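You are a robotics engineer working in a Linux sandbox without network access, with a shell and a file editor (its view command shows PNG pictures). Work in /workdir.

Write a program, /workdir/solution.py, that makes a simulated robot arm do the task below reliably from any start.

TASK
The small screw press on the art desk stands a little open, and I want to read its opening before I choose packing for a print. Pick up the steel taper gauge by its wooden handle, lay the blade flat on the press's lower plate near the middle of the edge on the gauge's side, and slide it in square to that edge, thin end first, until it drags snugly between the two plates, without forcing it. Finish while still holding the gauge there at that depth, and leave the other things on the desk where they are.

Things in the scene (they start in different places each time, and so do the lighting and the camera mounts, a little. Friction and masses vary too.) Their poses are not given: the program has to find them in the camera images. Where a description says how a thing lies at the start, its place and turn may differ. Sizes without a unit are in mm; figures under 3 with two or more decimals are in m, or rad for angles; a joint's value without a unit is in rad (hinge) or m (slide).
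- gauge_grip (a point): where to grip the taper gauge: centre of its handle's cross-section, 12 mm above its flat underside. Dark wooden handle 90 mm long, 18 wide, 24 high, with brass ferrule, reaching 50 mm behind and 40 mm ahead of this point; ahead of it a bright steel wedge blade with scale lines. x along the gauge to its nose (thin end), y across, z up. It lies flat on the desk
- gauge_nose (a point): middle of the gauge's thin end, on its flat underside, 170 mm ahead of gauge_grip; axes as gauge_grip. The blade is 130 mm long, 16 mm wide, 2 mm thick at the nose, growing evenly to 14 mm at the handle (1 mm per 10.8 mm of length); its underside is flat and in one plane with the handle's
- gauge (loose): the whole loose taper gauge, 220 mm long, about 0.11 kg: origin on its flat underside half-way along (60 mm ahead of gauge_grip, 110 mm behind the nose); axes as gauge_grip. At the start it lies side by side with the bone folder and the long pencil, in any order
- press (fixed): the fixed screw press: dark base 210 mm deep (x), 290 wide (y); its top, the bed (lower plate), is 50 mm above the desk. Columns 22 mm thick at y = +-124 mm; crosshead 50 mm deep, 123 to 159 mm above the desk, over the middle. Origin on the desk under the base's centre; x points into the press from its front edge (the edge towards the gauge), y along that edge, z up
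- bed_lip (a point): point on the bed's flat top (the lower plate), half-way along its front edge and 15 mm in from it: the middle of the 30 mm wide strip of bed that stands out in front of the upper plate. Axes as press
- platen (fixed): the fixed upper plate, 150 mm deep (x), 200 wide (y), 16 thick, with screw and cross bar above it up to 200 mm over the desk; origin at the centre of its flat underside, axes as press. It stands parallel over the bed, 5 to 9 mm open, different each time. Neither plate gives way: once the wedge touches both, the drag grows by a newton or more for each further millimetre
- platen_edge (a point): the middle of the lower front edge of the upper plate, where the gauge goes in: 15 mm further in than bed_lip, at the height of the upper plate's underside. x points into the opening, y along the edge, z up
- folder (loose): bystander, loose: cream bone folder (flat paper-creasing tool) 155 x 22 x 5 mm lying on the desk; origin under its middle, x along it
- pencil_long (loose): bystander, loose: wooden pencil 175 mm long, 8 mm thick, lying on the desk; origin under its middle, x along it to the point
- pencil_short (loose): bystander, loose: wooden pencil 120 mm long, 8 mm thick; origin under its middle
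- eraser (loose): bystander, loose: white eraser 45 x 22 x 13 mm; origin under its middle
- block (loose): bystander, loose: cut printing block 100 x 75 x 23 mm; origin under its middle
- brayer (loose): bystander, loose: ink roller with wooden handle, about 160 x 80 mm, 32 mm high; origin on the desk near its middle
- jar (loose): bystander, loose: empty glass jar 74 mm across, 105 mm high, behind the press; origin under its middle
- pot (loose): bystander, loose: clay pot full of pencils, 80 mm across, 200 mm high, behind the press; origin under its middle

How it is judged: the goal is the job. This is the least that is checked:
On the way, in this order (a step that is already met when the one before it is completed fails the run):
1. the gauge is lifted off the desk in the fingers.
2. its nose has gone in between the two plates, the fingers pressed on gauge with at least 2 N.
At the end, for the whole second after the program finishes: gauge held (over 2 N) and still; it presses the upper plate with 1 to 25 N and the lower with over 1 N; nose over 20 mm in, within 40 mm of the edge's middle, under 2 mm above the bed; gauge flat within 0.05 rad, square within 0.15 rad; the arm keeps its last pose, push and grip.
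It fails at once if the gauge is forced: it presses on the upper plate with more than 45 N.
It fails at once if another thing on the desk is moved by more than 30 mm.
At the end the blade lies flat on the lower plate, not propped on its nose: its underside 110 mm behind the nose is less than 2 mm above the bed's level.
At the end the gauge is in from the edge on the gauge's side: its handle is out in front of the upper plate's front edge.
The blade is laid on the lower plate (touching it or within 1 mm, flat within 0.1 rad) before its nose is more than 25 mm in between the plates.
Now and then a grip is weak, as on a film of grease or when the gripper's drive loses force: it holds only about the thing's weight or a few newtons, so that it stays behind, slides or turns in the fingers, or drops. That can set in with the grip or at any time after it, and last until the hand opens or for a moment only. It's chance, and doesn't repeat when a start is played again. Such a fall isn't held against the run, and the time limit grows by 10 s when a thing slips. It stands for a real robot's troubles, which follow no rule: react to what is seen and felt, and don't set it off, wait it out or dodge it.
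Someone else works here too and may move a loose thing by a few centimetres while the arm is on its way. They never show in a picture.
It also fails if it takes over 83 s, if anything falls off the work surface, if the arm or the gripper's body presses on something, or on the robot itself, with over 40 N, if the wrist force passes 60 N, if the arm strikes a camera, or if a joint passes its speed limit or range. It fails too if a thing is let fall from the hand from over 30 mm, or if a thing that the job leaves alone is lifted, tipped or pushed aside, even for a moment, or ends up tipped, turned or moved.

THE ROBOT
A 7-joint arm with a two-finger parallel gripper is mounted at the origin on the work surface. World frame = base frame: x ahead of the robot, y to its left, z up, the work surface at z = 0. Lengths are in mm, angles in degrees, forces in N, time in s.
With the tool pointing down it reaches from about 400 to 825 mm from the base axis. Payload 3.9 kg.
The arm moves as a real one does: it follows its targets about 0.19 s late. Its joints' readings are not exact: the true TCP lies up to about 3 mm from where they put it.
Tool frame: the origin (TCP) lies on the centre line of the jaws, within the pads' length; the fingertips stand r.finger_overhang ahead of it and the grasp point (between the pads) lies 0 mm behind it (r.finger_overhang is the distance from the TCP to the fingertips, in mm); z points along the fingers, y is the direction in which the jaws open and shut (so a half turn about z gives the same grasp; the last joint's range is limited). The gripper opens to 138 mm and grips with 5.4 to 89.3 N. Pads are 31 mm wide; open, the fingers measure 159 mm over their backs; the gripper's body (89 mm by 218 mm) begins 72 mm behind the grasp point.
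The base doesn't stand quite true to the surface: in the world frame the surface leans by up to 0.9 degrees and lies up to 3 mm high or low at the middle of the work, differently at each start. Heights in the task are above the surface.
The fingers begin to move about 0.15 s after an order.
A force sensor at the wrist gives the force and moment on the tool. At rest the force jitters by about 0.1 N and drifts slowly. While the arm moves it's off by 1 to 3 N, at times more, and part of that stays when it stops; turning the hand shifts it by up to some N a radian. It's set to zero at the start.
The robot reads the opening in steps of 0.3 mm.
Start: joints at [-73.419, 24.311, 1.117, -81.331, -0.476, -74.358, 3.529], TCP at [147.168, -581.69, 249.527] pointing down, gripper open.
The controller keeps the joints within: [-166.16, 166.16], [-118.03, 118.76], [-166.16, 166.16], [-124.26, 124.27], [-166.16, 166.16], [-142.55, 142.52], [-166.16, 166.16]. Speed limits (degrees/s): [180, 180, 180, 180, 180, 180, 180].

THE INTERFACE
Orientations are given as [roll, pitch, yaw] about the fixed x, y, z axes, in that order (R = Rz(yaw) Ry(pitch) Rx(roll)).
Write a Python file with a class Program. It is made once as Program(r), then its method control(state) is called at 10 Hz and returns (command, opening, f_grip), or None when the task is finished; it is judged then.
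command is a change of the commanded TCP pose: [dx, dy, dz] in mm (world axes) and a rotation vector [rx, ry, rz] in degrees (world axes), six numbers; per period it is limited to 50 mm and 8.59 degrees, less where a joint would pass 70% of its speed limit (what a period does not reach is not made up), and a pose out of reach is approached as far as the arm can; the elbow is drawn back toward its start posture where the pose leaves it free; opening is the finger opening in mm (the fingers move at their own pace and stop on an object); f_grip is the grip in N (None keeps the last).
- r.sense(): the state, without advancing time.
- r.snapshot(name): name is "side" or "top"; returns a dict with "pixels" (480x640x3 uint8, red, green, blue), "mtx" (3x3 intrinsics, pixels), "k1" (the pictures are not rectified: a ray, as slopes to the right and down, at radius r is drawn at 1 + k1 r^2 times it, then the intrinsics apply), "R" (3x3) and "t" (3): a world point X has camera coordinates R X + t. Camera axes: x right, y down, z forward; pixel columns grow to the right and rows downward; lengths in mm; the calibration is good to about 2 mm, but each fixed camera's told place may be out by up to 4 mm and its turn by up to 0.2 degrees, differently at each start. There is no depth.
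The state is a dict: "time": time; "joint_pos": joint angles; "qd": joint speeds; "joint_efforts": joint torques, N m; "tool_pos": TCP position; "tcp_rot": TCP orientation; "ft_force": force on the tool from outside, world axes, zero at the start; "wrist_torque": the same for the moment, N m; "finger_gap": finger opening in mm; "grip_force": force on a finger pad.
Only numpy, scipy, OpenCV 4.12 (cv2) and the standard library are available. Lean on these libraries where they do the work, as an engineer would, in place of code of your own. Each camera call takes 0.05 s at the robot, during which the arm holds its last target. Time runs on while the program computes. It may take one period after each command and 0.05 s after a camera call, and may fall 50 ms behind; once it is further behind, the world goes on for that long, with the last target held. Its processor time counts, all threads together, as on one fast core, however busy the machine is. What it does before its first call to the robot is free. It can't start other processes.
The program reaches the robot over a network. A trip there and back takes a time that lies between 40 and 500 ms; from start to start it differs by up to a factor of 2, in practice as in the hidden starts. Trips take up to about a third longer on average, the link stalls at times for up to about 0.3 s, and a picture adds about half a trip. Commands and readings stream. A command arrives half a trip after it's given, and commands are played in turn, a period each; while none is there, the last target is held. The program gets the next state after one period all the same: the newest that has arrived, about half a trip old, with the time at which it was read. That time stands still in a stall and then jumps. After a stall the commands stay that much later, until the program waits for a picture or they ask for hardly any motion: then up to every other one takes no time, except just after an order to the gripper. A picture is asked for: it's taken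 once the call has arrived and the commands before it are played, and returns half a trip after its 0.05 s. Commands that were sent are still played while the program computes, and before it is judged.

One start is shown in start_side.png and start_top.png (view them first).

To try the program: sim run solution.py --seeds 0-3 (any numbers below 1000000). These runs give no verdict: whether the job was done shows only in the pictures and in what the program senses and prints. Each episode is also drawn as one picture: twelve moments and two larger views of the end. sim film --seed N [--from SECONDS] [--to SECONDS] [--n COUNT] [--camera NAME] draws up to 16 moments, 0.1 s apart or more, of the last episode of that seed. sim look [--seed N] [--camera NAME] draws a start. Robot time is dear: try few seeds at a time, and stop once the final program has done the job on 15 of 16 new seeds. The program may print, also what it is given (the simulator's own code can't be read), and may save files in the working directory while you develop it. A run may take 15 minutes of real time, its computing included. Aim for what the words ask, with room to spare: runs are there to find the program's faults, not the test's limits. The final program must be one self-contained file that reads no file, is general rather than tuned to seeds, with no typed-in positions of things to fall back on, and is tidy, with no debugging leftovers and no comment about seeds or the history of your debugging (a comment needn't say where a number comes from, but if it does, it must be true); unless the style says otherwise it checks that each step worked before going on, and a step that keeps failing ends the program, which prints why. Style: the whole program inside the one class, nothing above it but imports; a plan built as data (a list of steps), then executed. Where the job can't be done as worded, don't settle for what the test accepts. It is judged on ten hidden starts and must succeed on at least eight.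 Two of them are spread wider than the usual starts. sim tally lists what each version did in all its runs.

View /workdir/start_side.png

View /workdir/start_top.png

```bash
cd /workdir; ls -la; sim --help; sim run --help; sim look --help; sim film --help; nproc; python3 -c "import cv2,scipy,numpy;print(cv2.__version__,scipy.__version__,numpy.__version__)"
```

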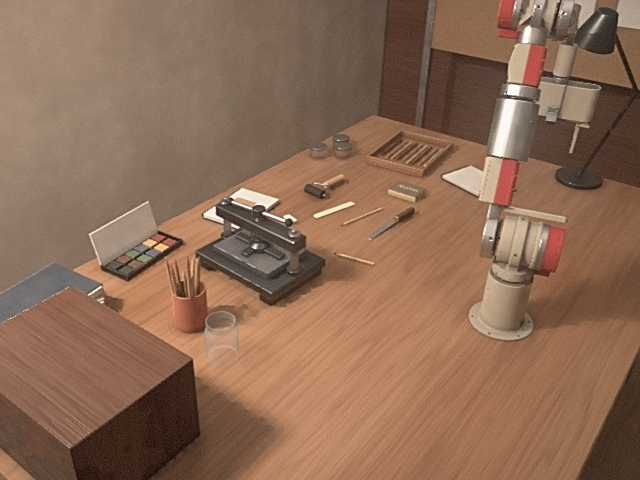

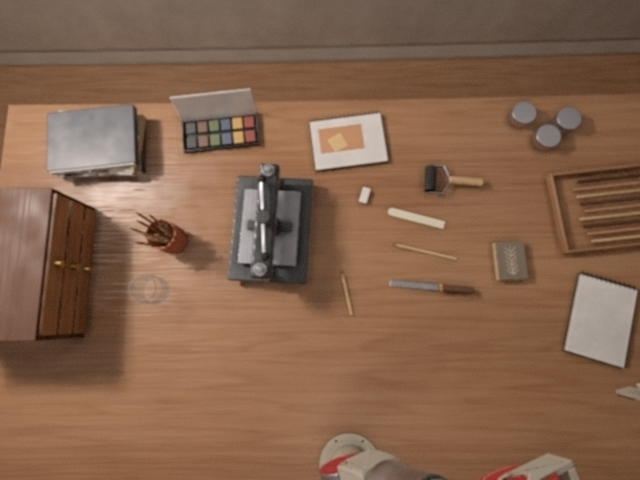

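```text
total 824
drwxr-xr-x  3 agent agent   4096 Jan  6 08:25 .
drwxr-xr-x 23 root  root    4096 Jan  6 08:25 ..
drwxr-xr-x  2 agent agent   4096 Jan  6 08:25 pics
-rw-r--r--  1 agent agent 468703 Jan  1  1970 start_side.png
-rw-r--r--  1 agent agent 360019 Jan  1  1970 start_top.png
usage: sim [-h] {run,look,film,tally} ...

positional arguments:
  {run,look,film,tally}

options:
  -h, --help            show this help message and exit
usage: sim run [-h] [--seeds SEEDS] [--film] program

positional arguments:
  program

options:
  -h, --help     show this help message and exit
  --seeds SEEDS
  --film
usage: sim look [-h] [--seed SEED] [--camera CAMERA]

options:
  -h, --help       show this help message and exit
  --seed SEED
  --camera CAMERA
usage: sim film [-h] [--seed SEED] [--from START] [--to STOP] [--n N]
                [--camera CAMERA]

options:
  -h, --help       show this help message and exit
  --seed SEED
  --from START
  --to STOP
  --n N
  --camera CAMERA
4
4.12.0 1.16.1 2.3.5
```

```bash
cd /workdir; for s in 0 1 2 3; do sim look --seed $s; done; sim look --seed 0 --camera top; ls -la pics; sim tally
```

```text
picture: /workdir/pics/look_1.png
picture: /workdir/pics/look_2.png
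picture: /workdir/pics/look_3.png
picture: /workdir/pics/look_4.png
picture: /workdir/pics/look_5.png
total 2220
drwxr-xr-x 2 agent agent   4096 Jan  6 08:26 .
drwxr-xr-x 3 agent agent   4096 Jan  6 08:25 ..
-rw-r--r-- 1 agent agent 467972 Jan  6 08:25 look_1.png
-rw-r--r-- 1 agent agent 482078 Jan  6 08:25 look_2.png
-rw-r--r-- 1 agent agent 471055 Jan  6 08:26 look_3.png
-rw-r--r-- 1 agent agent 469152 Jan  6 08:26 look_4.png
-rw-r--r-- 1 agent agent 360586 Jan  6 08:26 look_5.png
no runs yet
```

```bash
cd /workdir; for s in $(seq 1 24); do sim look --seed $s --camera top; done >/dev/null; ls pics; python3 -c "
import cv2,numpy as np
ims=[cv2.imread(f'pics/look_{i}.png') for i in range(5,17)]
print(ims[0].shape)
cv2.imwrite('m.png',np.vstack([np.hstack(ims[i*3:i*3+3]) for i in range(4)]))
"
```

View /workdir/m.png

```text
look_1.png
look_10.png
look_11.png
look_12.png
look_13.png
look_14.png
look_15.png
look_16.png
look_17.png
look_18.png
look_19.png
look_2.png
look_20.png
look_21.png
look_22.png
look_23.png
look_24.png
look_25.png
look_26.png
look_27.png
look_28.png
look_29.png
look_3.png
look_4.png
look_5.png
look_6.png
look_7.png
look_8.png
look_9.png
(480, 640, 3)
```

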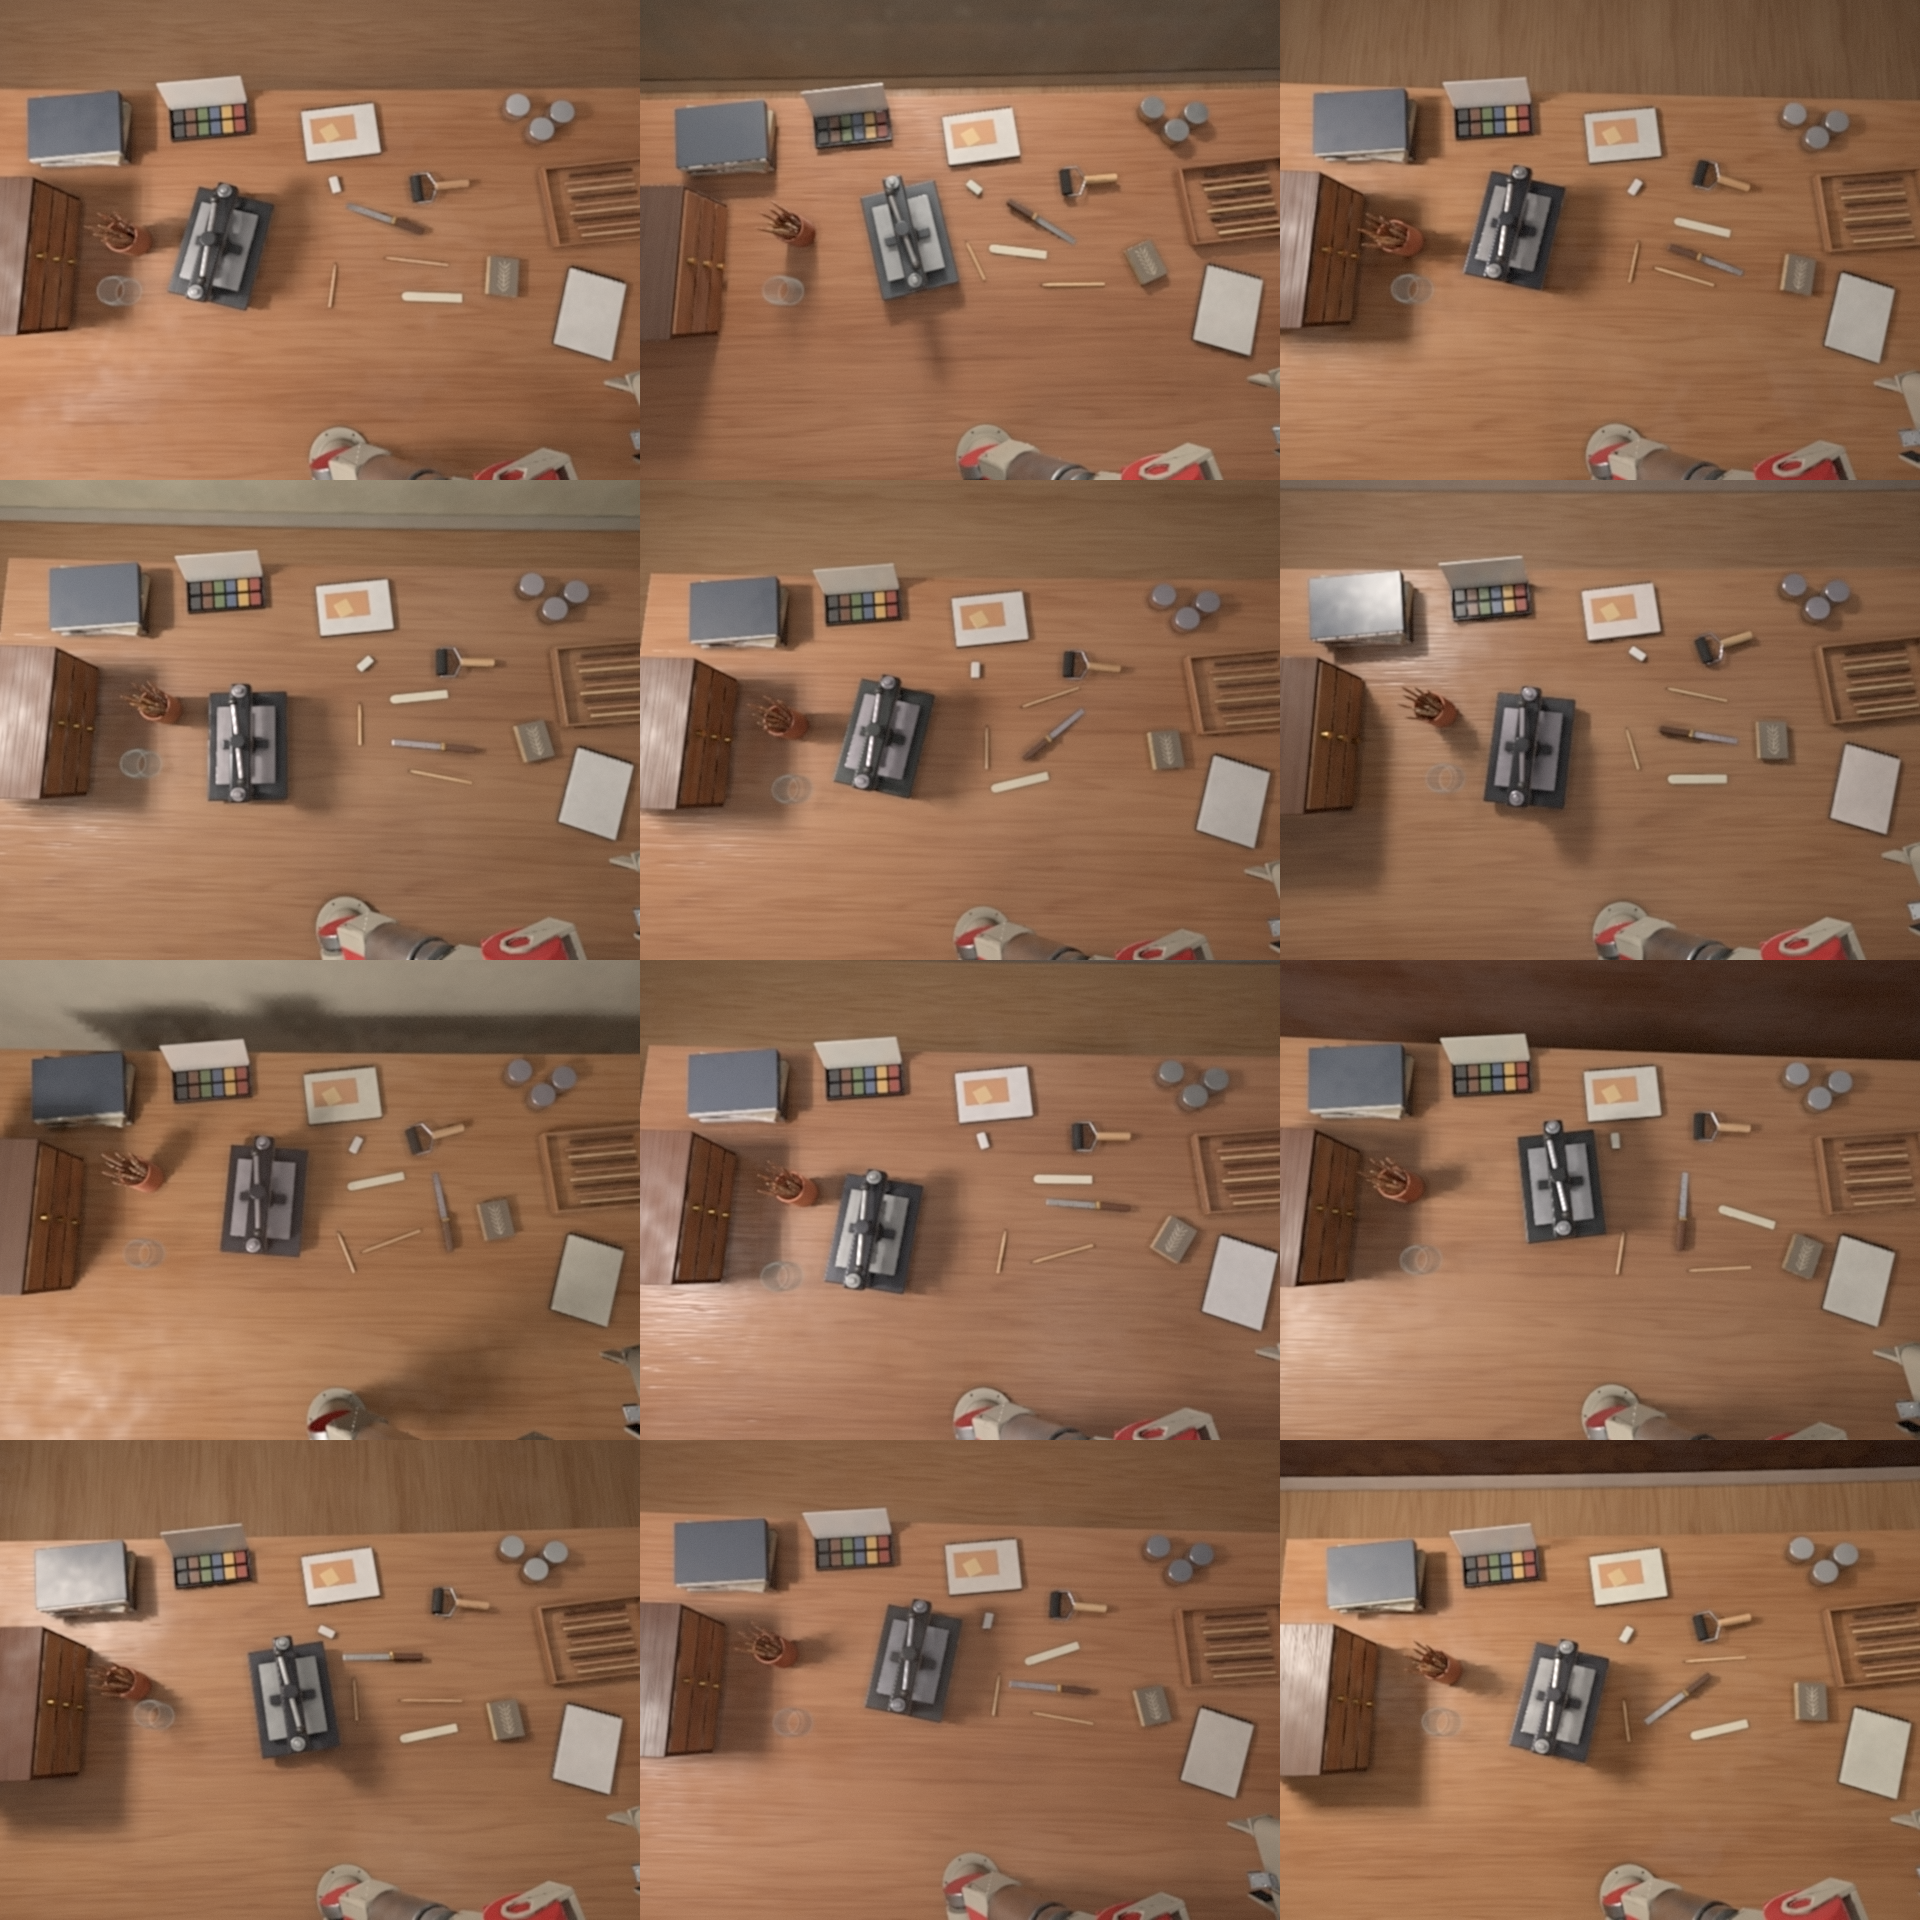

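```bash
cd /workdir; mkdir -p data; cat > cap.py <<'E'
import numpy as np, pickle, os, time
class Program:
    def __init__(self, r):
        self.r=r
    def control(self, s):
        d={n:self.r.snapshot(n) for n in ("top","side")}
        d['s']=s
        k=len(os.listdir('/workdir/data'))
        pickle.dump(d,open(f'/workdir/data/c{k:03d}.pkl','wb'))
        print(k,self.r.finger_overhang, s['time'], self.r.sense()['time'])
        if k==0:
            print(s)
            for n in ("top","side"): print({a:b for a,b in d[n].items() if a!='pixels'})
        return None
E
time sim run cap.py --seeds 0; time sim run cap.py --seeds 1-11; ls data pics
```

```text
seed 0: ran (2.13 s)
  peaks (forces smoothed over 0.04 s; joint_speed as a share of its limit): {'wrist_N': 2.66, 'joint_speed': 0.01}
  printed:
    0 11.0 0.0 0.7167
    {'time': 0.0, 'joint_pos': array([-73.15745195,  24.82271189,   1.49046454, -81.79825402,
            -0.31277209, -74.18676023,   3.30706735]), 'qd': array([-0.10772322, -1.93154902, -0.38306987,  2.01460467, -0.48307651,
           -0.87955782,  0.11645189]), 'joint_efforts': array([ -0.85742508, -27.70854338,  -1.67391637,  12.18736611,
            -0.91194456,  -0.11994925,   0.03987339]), 'tool_pos': array([ 153.43496517, -577.76953219,  240.66044594]), 'tcp_rot': array([-179.72069868,    0.81705667,  -75.01800998]), 'ft_force': array([0., 0., 0.]), 'wrist_torque': array([-0.00172107, -0.00111325, -0.00258876]), 'grip_force': 0.0, 'finger_gap': 137.6}
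    {'mtx': array([[440.30866765,   0.        , 320.03538928],
           [  0.        , 440.30866765, 237.57859428],
           [  0.        ,   0.        ,   1.        ]]), 'k1': 0.021003393402864723, 'R': array([[-0.00589281, -0.99996258, -0.00633386],
           [-0.98740837,  0.0068199 , -0.15804494],
           [ 0.15808222,  0.00532278, -0.98741161]]), 't': array([  52.48896707,  562.14971114, 1119.25716206])}
    {'mtx': array([[642.82395357,   0.        , 308.05453638],
           [  0.        , 642.82395357, 238.35852838],
           [  0.        ,   0.        ,   1.        ]]), 'k1': -0.0025424874817168183, 'R': array([[-0.79616808, -0.60499378,  0.00994582],
           [-0.31964501,  0.40658071, -0.85587335],
           [ 0.51375427, -0.68459817, -0.51708982]]), 't': array([ 475.30462195,  212.70725799, 1587.53122952])}
1 run
seed 1: ran (1.97 s)
  peaks (forces smoothed over 0.04 s; joint_speed as a share of its limit): {'wrist_N': 0.38, 'joint_speed': 0.0}
  printed:
    1 11.0 0.0 0.5833
seed 2: ran (2.18 s)
  peaks (forces smoothed over 0.04 s; joint_speed as a share of its limit): {'wrist_N': 2.98, 'joint_speed': 0.02}
  printed:
    4 11.0 0.0 0.75
seed 3: ran (2.18 s)
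  peaks (forces smoothed over 0.04 s; joint_speed as a share of its limit): {'wrist_N': 3.27, 'joint_speed': 0.02}
  printed:
    3 11.0 0.0 0.7583
seed 4: ran (2.18 s)
  peaks (forces smoothed over 0.04 s; joint_speed as a share of its limit): {'wrist_N': 3.01, 'joint_speed': 0.02}
  printed:
    2 11.0 0.0 0.75
seed 5: ran (1.94 s)
  peaks (forces smoothed over 0.04 s; joint_speed as a share of its limit): {'wrist_N': 2.58, 'joint_speed': 0.01}
  printed:
    5 11.0 0.0 0.55
seed 6: ran (1.96 s)
  peaks (forces smoothed over 0.04 s; joint_speed as a share of its limit): {'wrist_N': 0.26, 'joint_speed': 0.0}
  printed:
    7 11.0 0.0 0.5667
seed 7: ran (2.22 s)
  peaks (forces smoothed over 0.04 s; joint_speed as a share of its limit): {'wrist_N': 0.91, 'joint_speed': 0.01}
  printed:
    6 11.0 0.0 0.7833
seed 8: ran (2.12 s)
  peaks (forces smoothed over 0.04 s; joint_speed as a share of its limit): {'wrist_N': 0.31, 'joint_speed': 0.0}
  printed:
    8 11.0 0.0 0.7
seed 9: ran (2.29 s)
  peaks (forces smoothed over 0.04 s; joint_speed as a share of its limit): {'wrist_N': 0.36, 'joint_speed': 0.0}
  printed:
    9 11.0 0.0 0.8417
seed 10: ran (2.33 s)
  peaks (forces smoothed over 0.04 s; joint_speed as a share of its limit): {'wrist_N': 0.22, 'joint_speed': 0.0}
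  printed:
    11 11.0 0.0 0.8833
seed 11: ran (2.11 s)
  peaks (forces smoothed over 0.04 s; joint_speed as a share of its limit): {'wrist_N': 0.16, 'joint_speed': 0.0}
  printed:
    10 11.0 0.0 0.6917
11 run
data:
c000.pkl
c001.pkl
c002.pkl
c003.pkl
c004.pkl
c005.pkl
c006.pkl
c007.pkl
c008.pkl
c009.pkl
c010.pkl
c011.pkl

pics:
look_1.png
look_10.png
look_11.png
look_12.png
look_13.png
look_14.png
look_15.png
look_16.png
look_17.png
look_18.png
look_19.png
look_2.png
look_20.png
look_21.png
look_22.png
look_23.png
look_24.png
look_25.png
look_26.png
look_27.png
look_28.png
look_29.png
look_3.png
look_4.png
look_5.png
look_6.png
look_7.png
look_8.png
look_9.png

real	0m9.277s
user	0m0.072s
sys	0m0.037s

real	0m16.557s
user	0m0.056s
sys	0m0.017s
```

```bash
cd /workdir; cat > view.py <<'E'
import pickle,glob,cv2,numpy as np
def proj(c,X):
    P=X@c['R'].T+c['t']; s=P[...,:2]/P[...,2:]; s=s*(1+c['k1']*(s**2).sum(-1,keepdims=True))
    return s*c['mtx'][[0,1],[0,1]]+c['mtx'][:2,2]
rows=[]
for f in sorted(glob.glob('data/c*.pkl'))[:12]:
    d=pickle.load(open(f,'rb'))
    print([np.round(-d[n]['R'].T@d[n]['t']) for n in('top','side')], d['top']['mtx'][0,0],d['top']['k1'])
    x,y=np.meshgrid(np.arange(850,300,-1.),np.arange(450,-450,-1.),indexing='ij')
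    uv=proj(d['top'],np.stack([x,y,x*0+10],-1)).astype('f4')
    rows.append(cv2.remap(d['top']['pixels'],uv,None,cv2.INTER_CUBIC)[...,::-1])
cv2.imwrite('m.png',np.vstack([np.hstack(rows[i*2:i*2+2]) for i in range(3)]))
cv2.imwrite('m2.png',np.vstack([np.hstack(rows[i*2:i*2+2]) for i in range(3,6)]))
d=pickle.load(open('data/c000.pkl','rb'))
cv2.imwrite('m3.png',cv2.resize(d['side']['pixels'][140:340,170:470,::-1],None,fx=5,fy=5,interpolation=cv2.INTER_CUBIC))
E
python3 view.py
```

View /workdir/m.png

View /workdir/m2.png

View /workdir/m3.png

```text
[array([ 378.,   43., 1194.]), array([-369., 1288.,  998.])] 440.30866764913435 0.021003393402864723
[array([ 378.,   63., 1217.]), array([-357., 1312., 1009.])] 440.30866764913435 0.021003393402864723
[array([ 375.,   53., 1223.]), array([-345., 1287., 1021.])] 440.30866764913435 0.021003393402864723
[array([ 368.,   58., 1214.]), array([-404., 1314.,  974.])] 440.30866764913435 0.021003393402864723
[array([ 370.,   68., 1217.]), array([-377., 1303., 1031.])] 440.30866764913435 0.021003393402864723
[array([ 372.,   59., 1205.]), array([-386., 1295., 1019.])] 440.30866764913435 0.021003393402864723
[array([ 352.,   40., 1198.]), array([-394., 1279., 1014.])] 440.30866764913435 0.021003393402864723
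[array([ 413.,   45., 1211.]), array([-358., 1292., 1012.])] 440.30866764913435 0.021003393402864723
[array([ 400.,   74., 1209.]), array([-349., 1300., 1025.])] 440.30866764913435 0.021003393402864723
[array([ 383.,   68., 1219.]), array([-346., 1317., 1010.])] 440.30866764913435 0.021003393402864723
[array([ 363.,   61., 1220.]), array([-369., 1299., 1011.])] 440.30866764913435 0.021003393402864723
[array([ 411.,   48., 1227.]), array([-342., 1307., 1040.])] 440.30866764913435 0.021003393402864723
```

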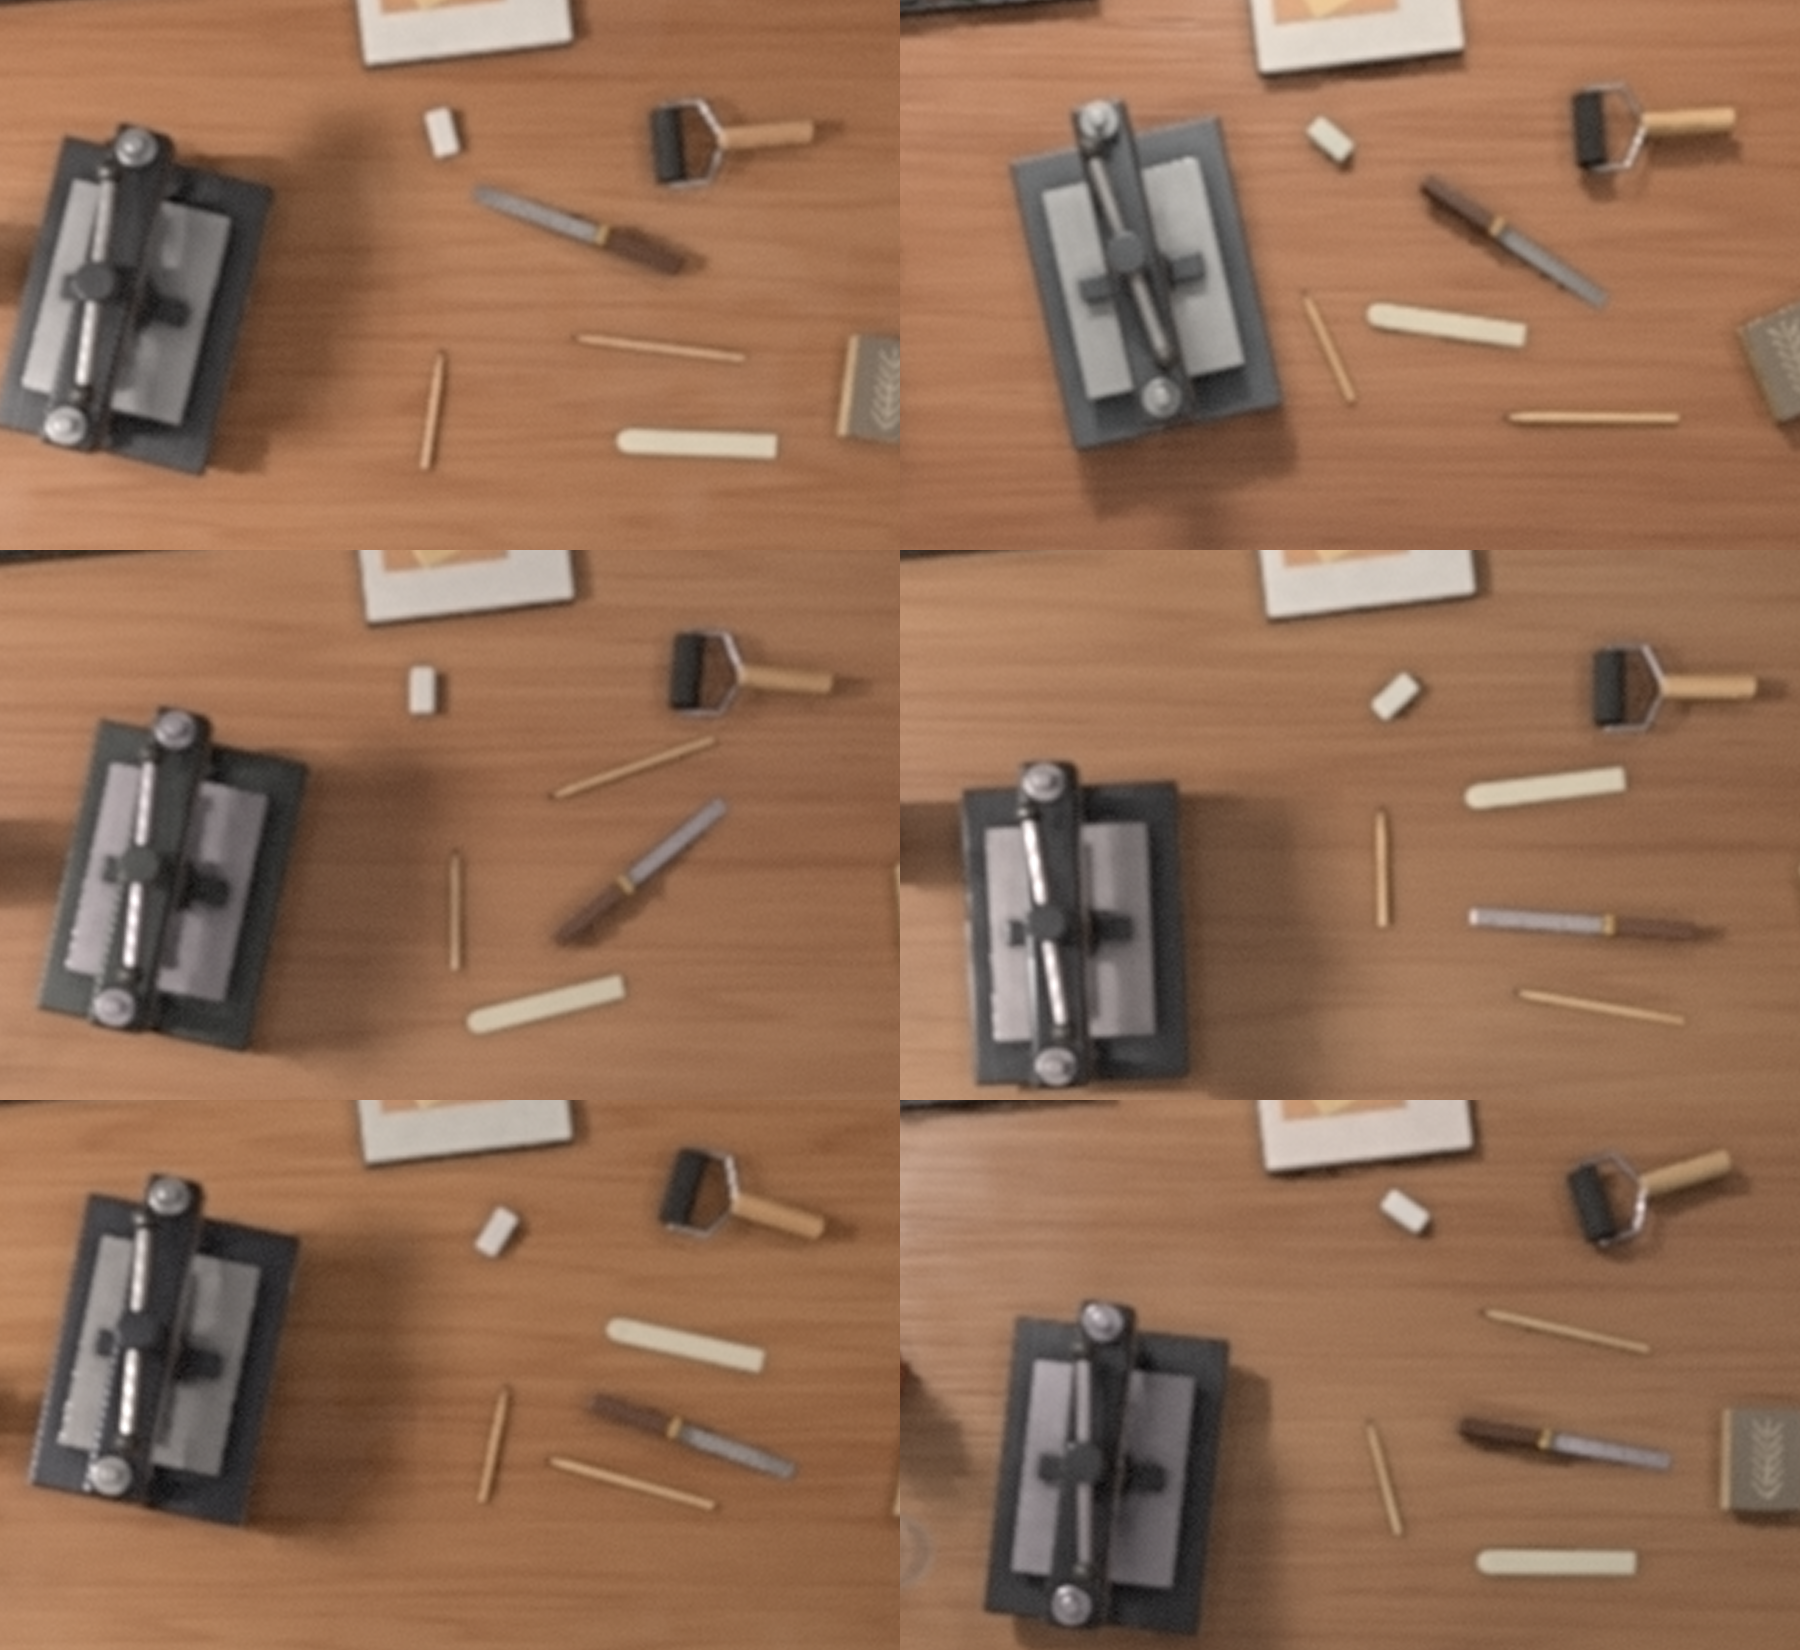

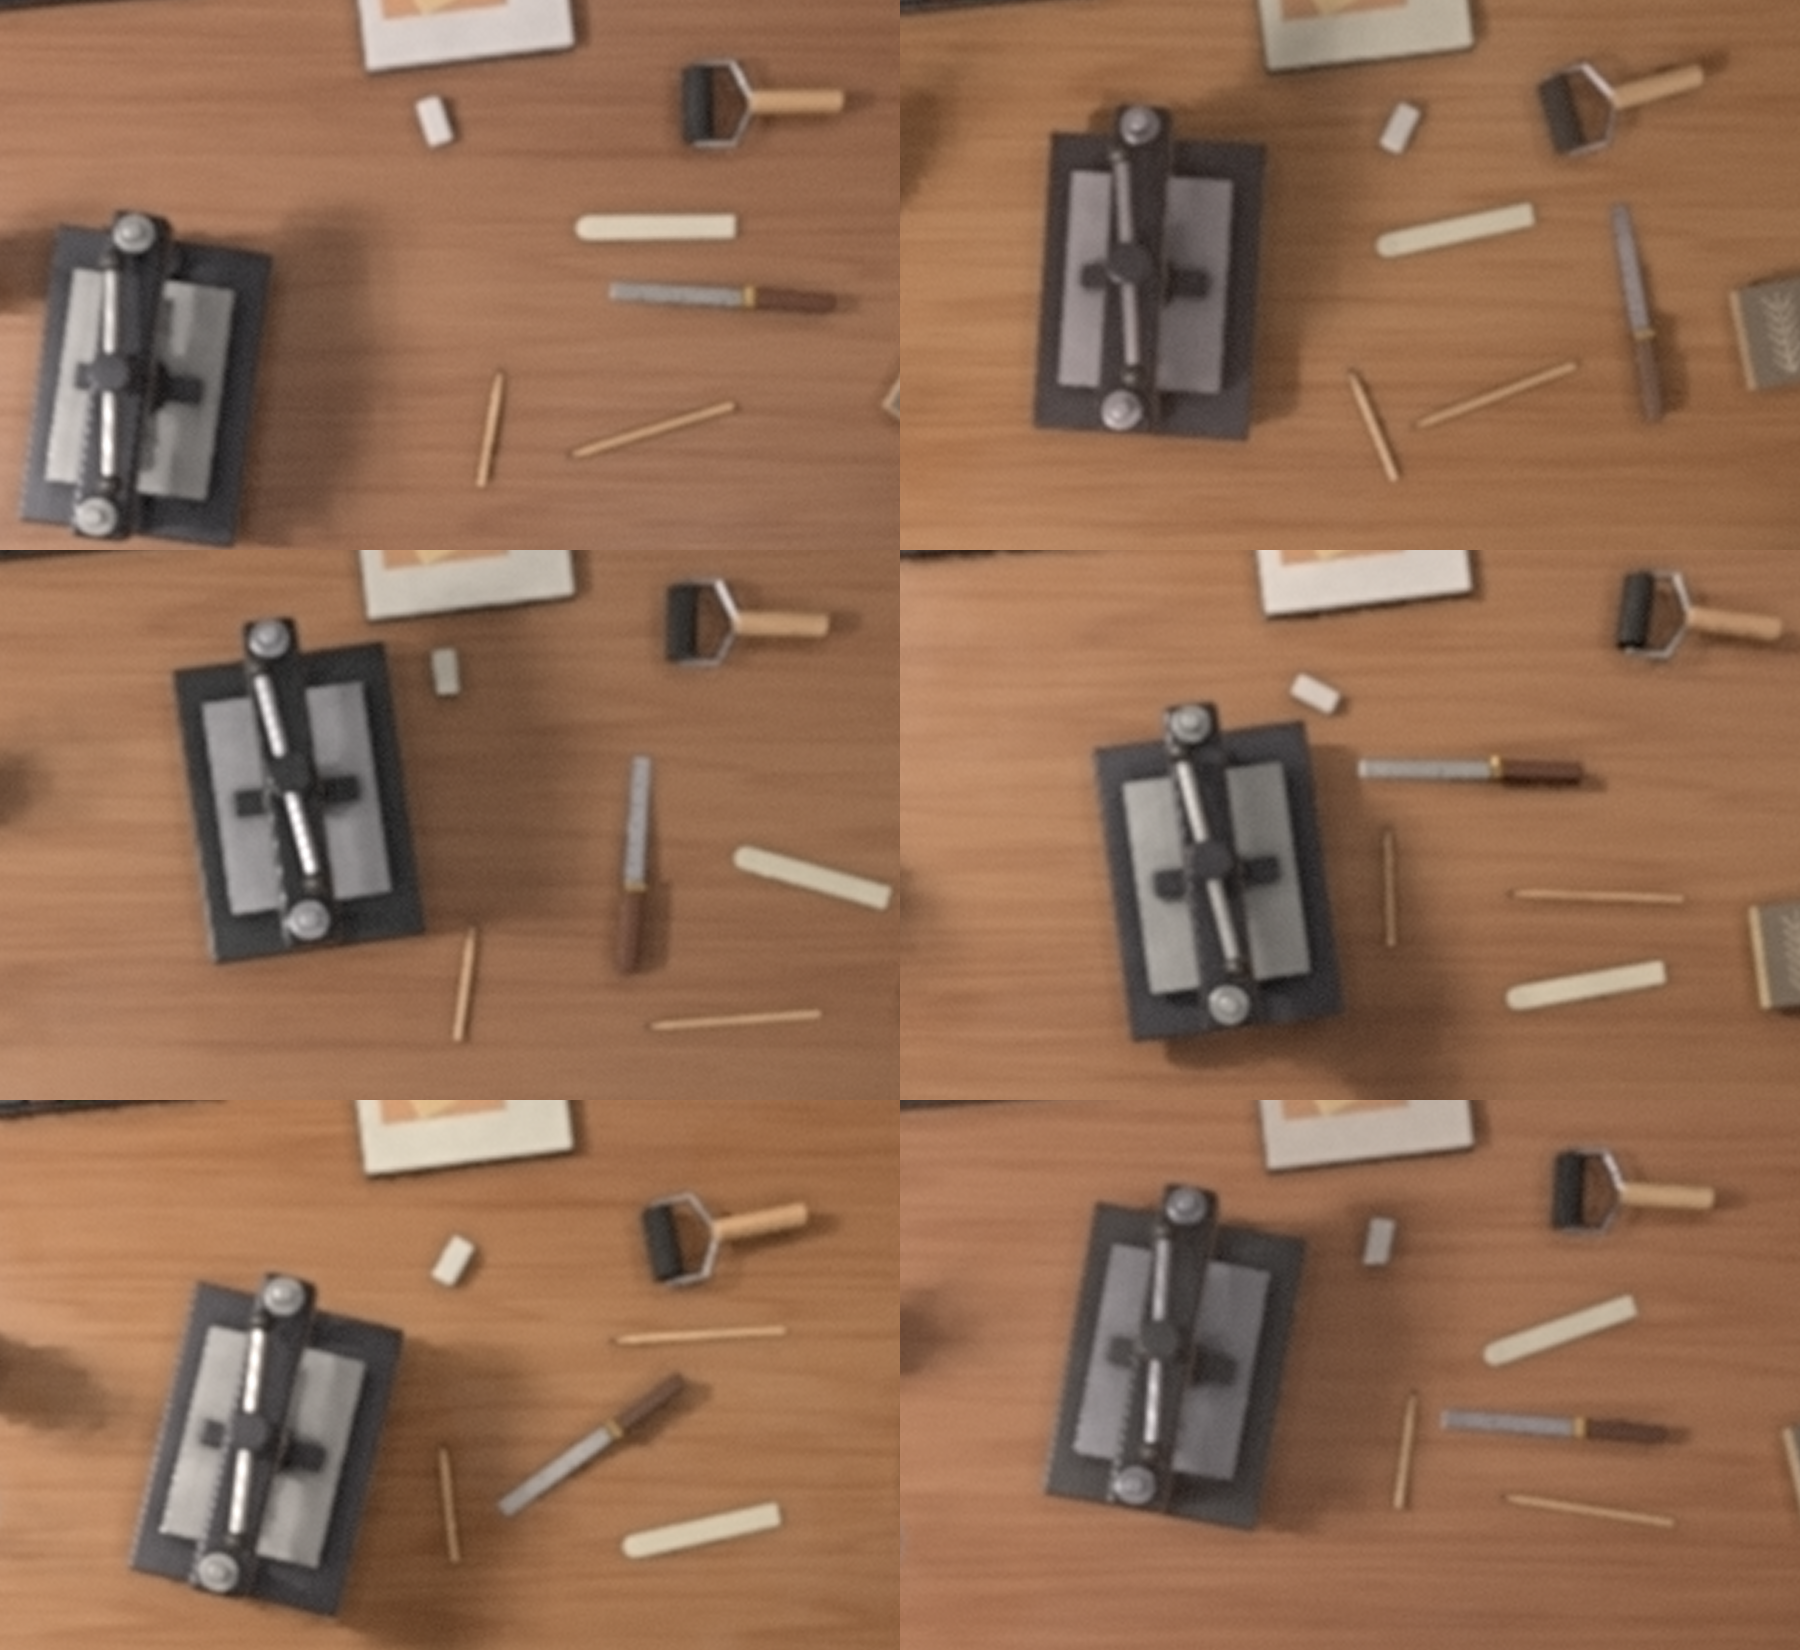

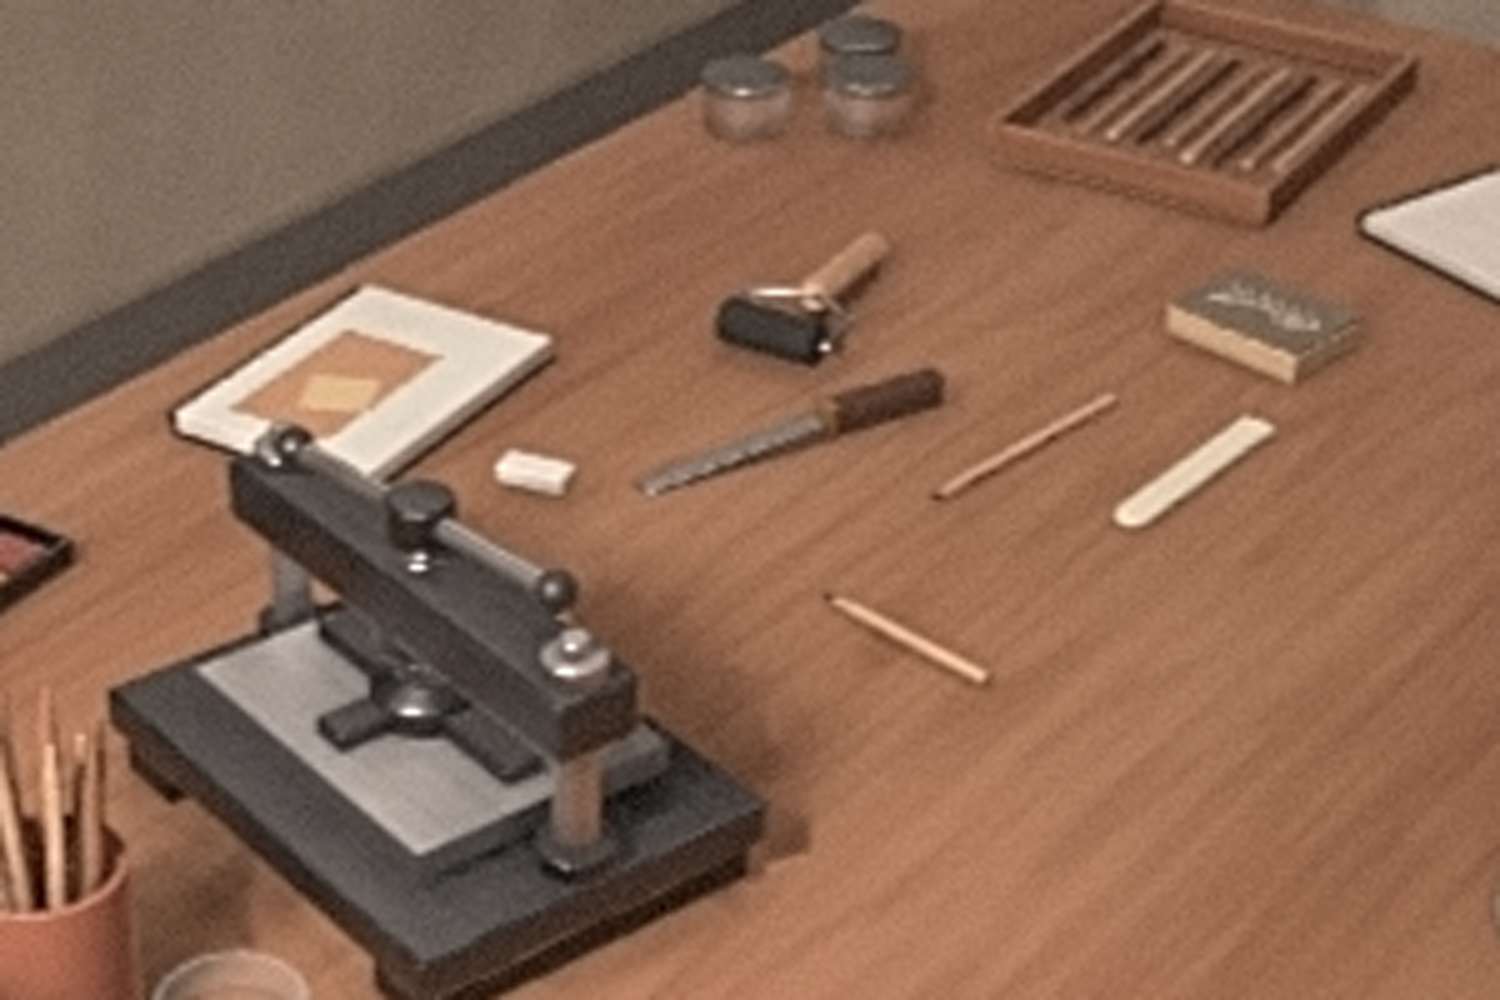

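```bash
cd /workdir; cat > v2.py <<'E'
import pickle,glob,cv2,numpy as np
rows=[]
for f in sorted(glob.glob('data/c*.pkl'))[:12:2]:
    d=pickle.load(open(f,'rb')); r=[]
    for n,sl in (('top',np.s_[140:340,180:540]),('side',np.s_[140:340,160:520])):
        L=np.log(cv2.GaussianBlur(d[n]['pixels'].astype('f4'),(0,0),.6)+8)
        g=L[...,2]-L[...,0]
        r.append(np.clip((g[sl]+1)*220,0,255)); r.append(np.clip((L.mean(2)[sl]-3.5)*130,0,255))
    rows.append(np.hstack(r))
cv2.imwrite('m.png',cv2.resize(np.vstack(rows),None,fx=1.35,fy=1.35))
ims=[cv2.imread(f'pics/look_{i}.png')[130:350,100:600] for i in range(17,29)]
cv2.imwrite('m2.png',np.vstack([np.hstack(ims[i*3:i*3+3]) for i in range(4)]))
E
python3 v2.py
```

View /workdir/m.png

View /workdir/m2.png

```text
[ WARN:0@0.263] global loadsave.cpp:1063 imwrite_ Unsupported depth image for selected encoder is fallbacked to CV_8U.
```

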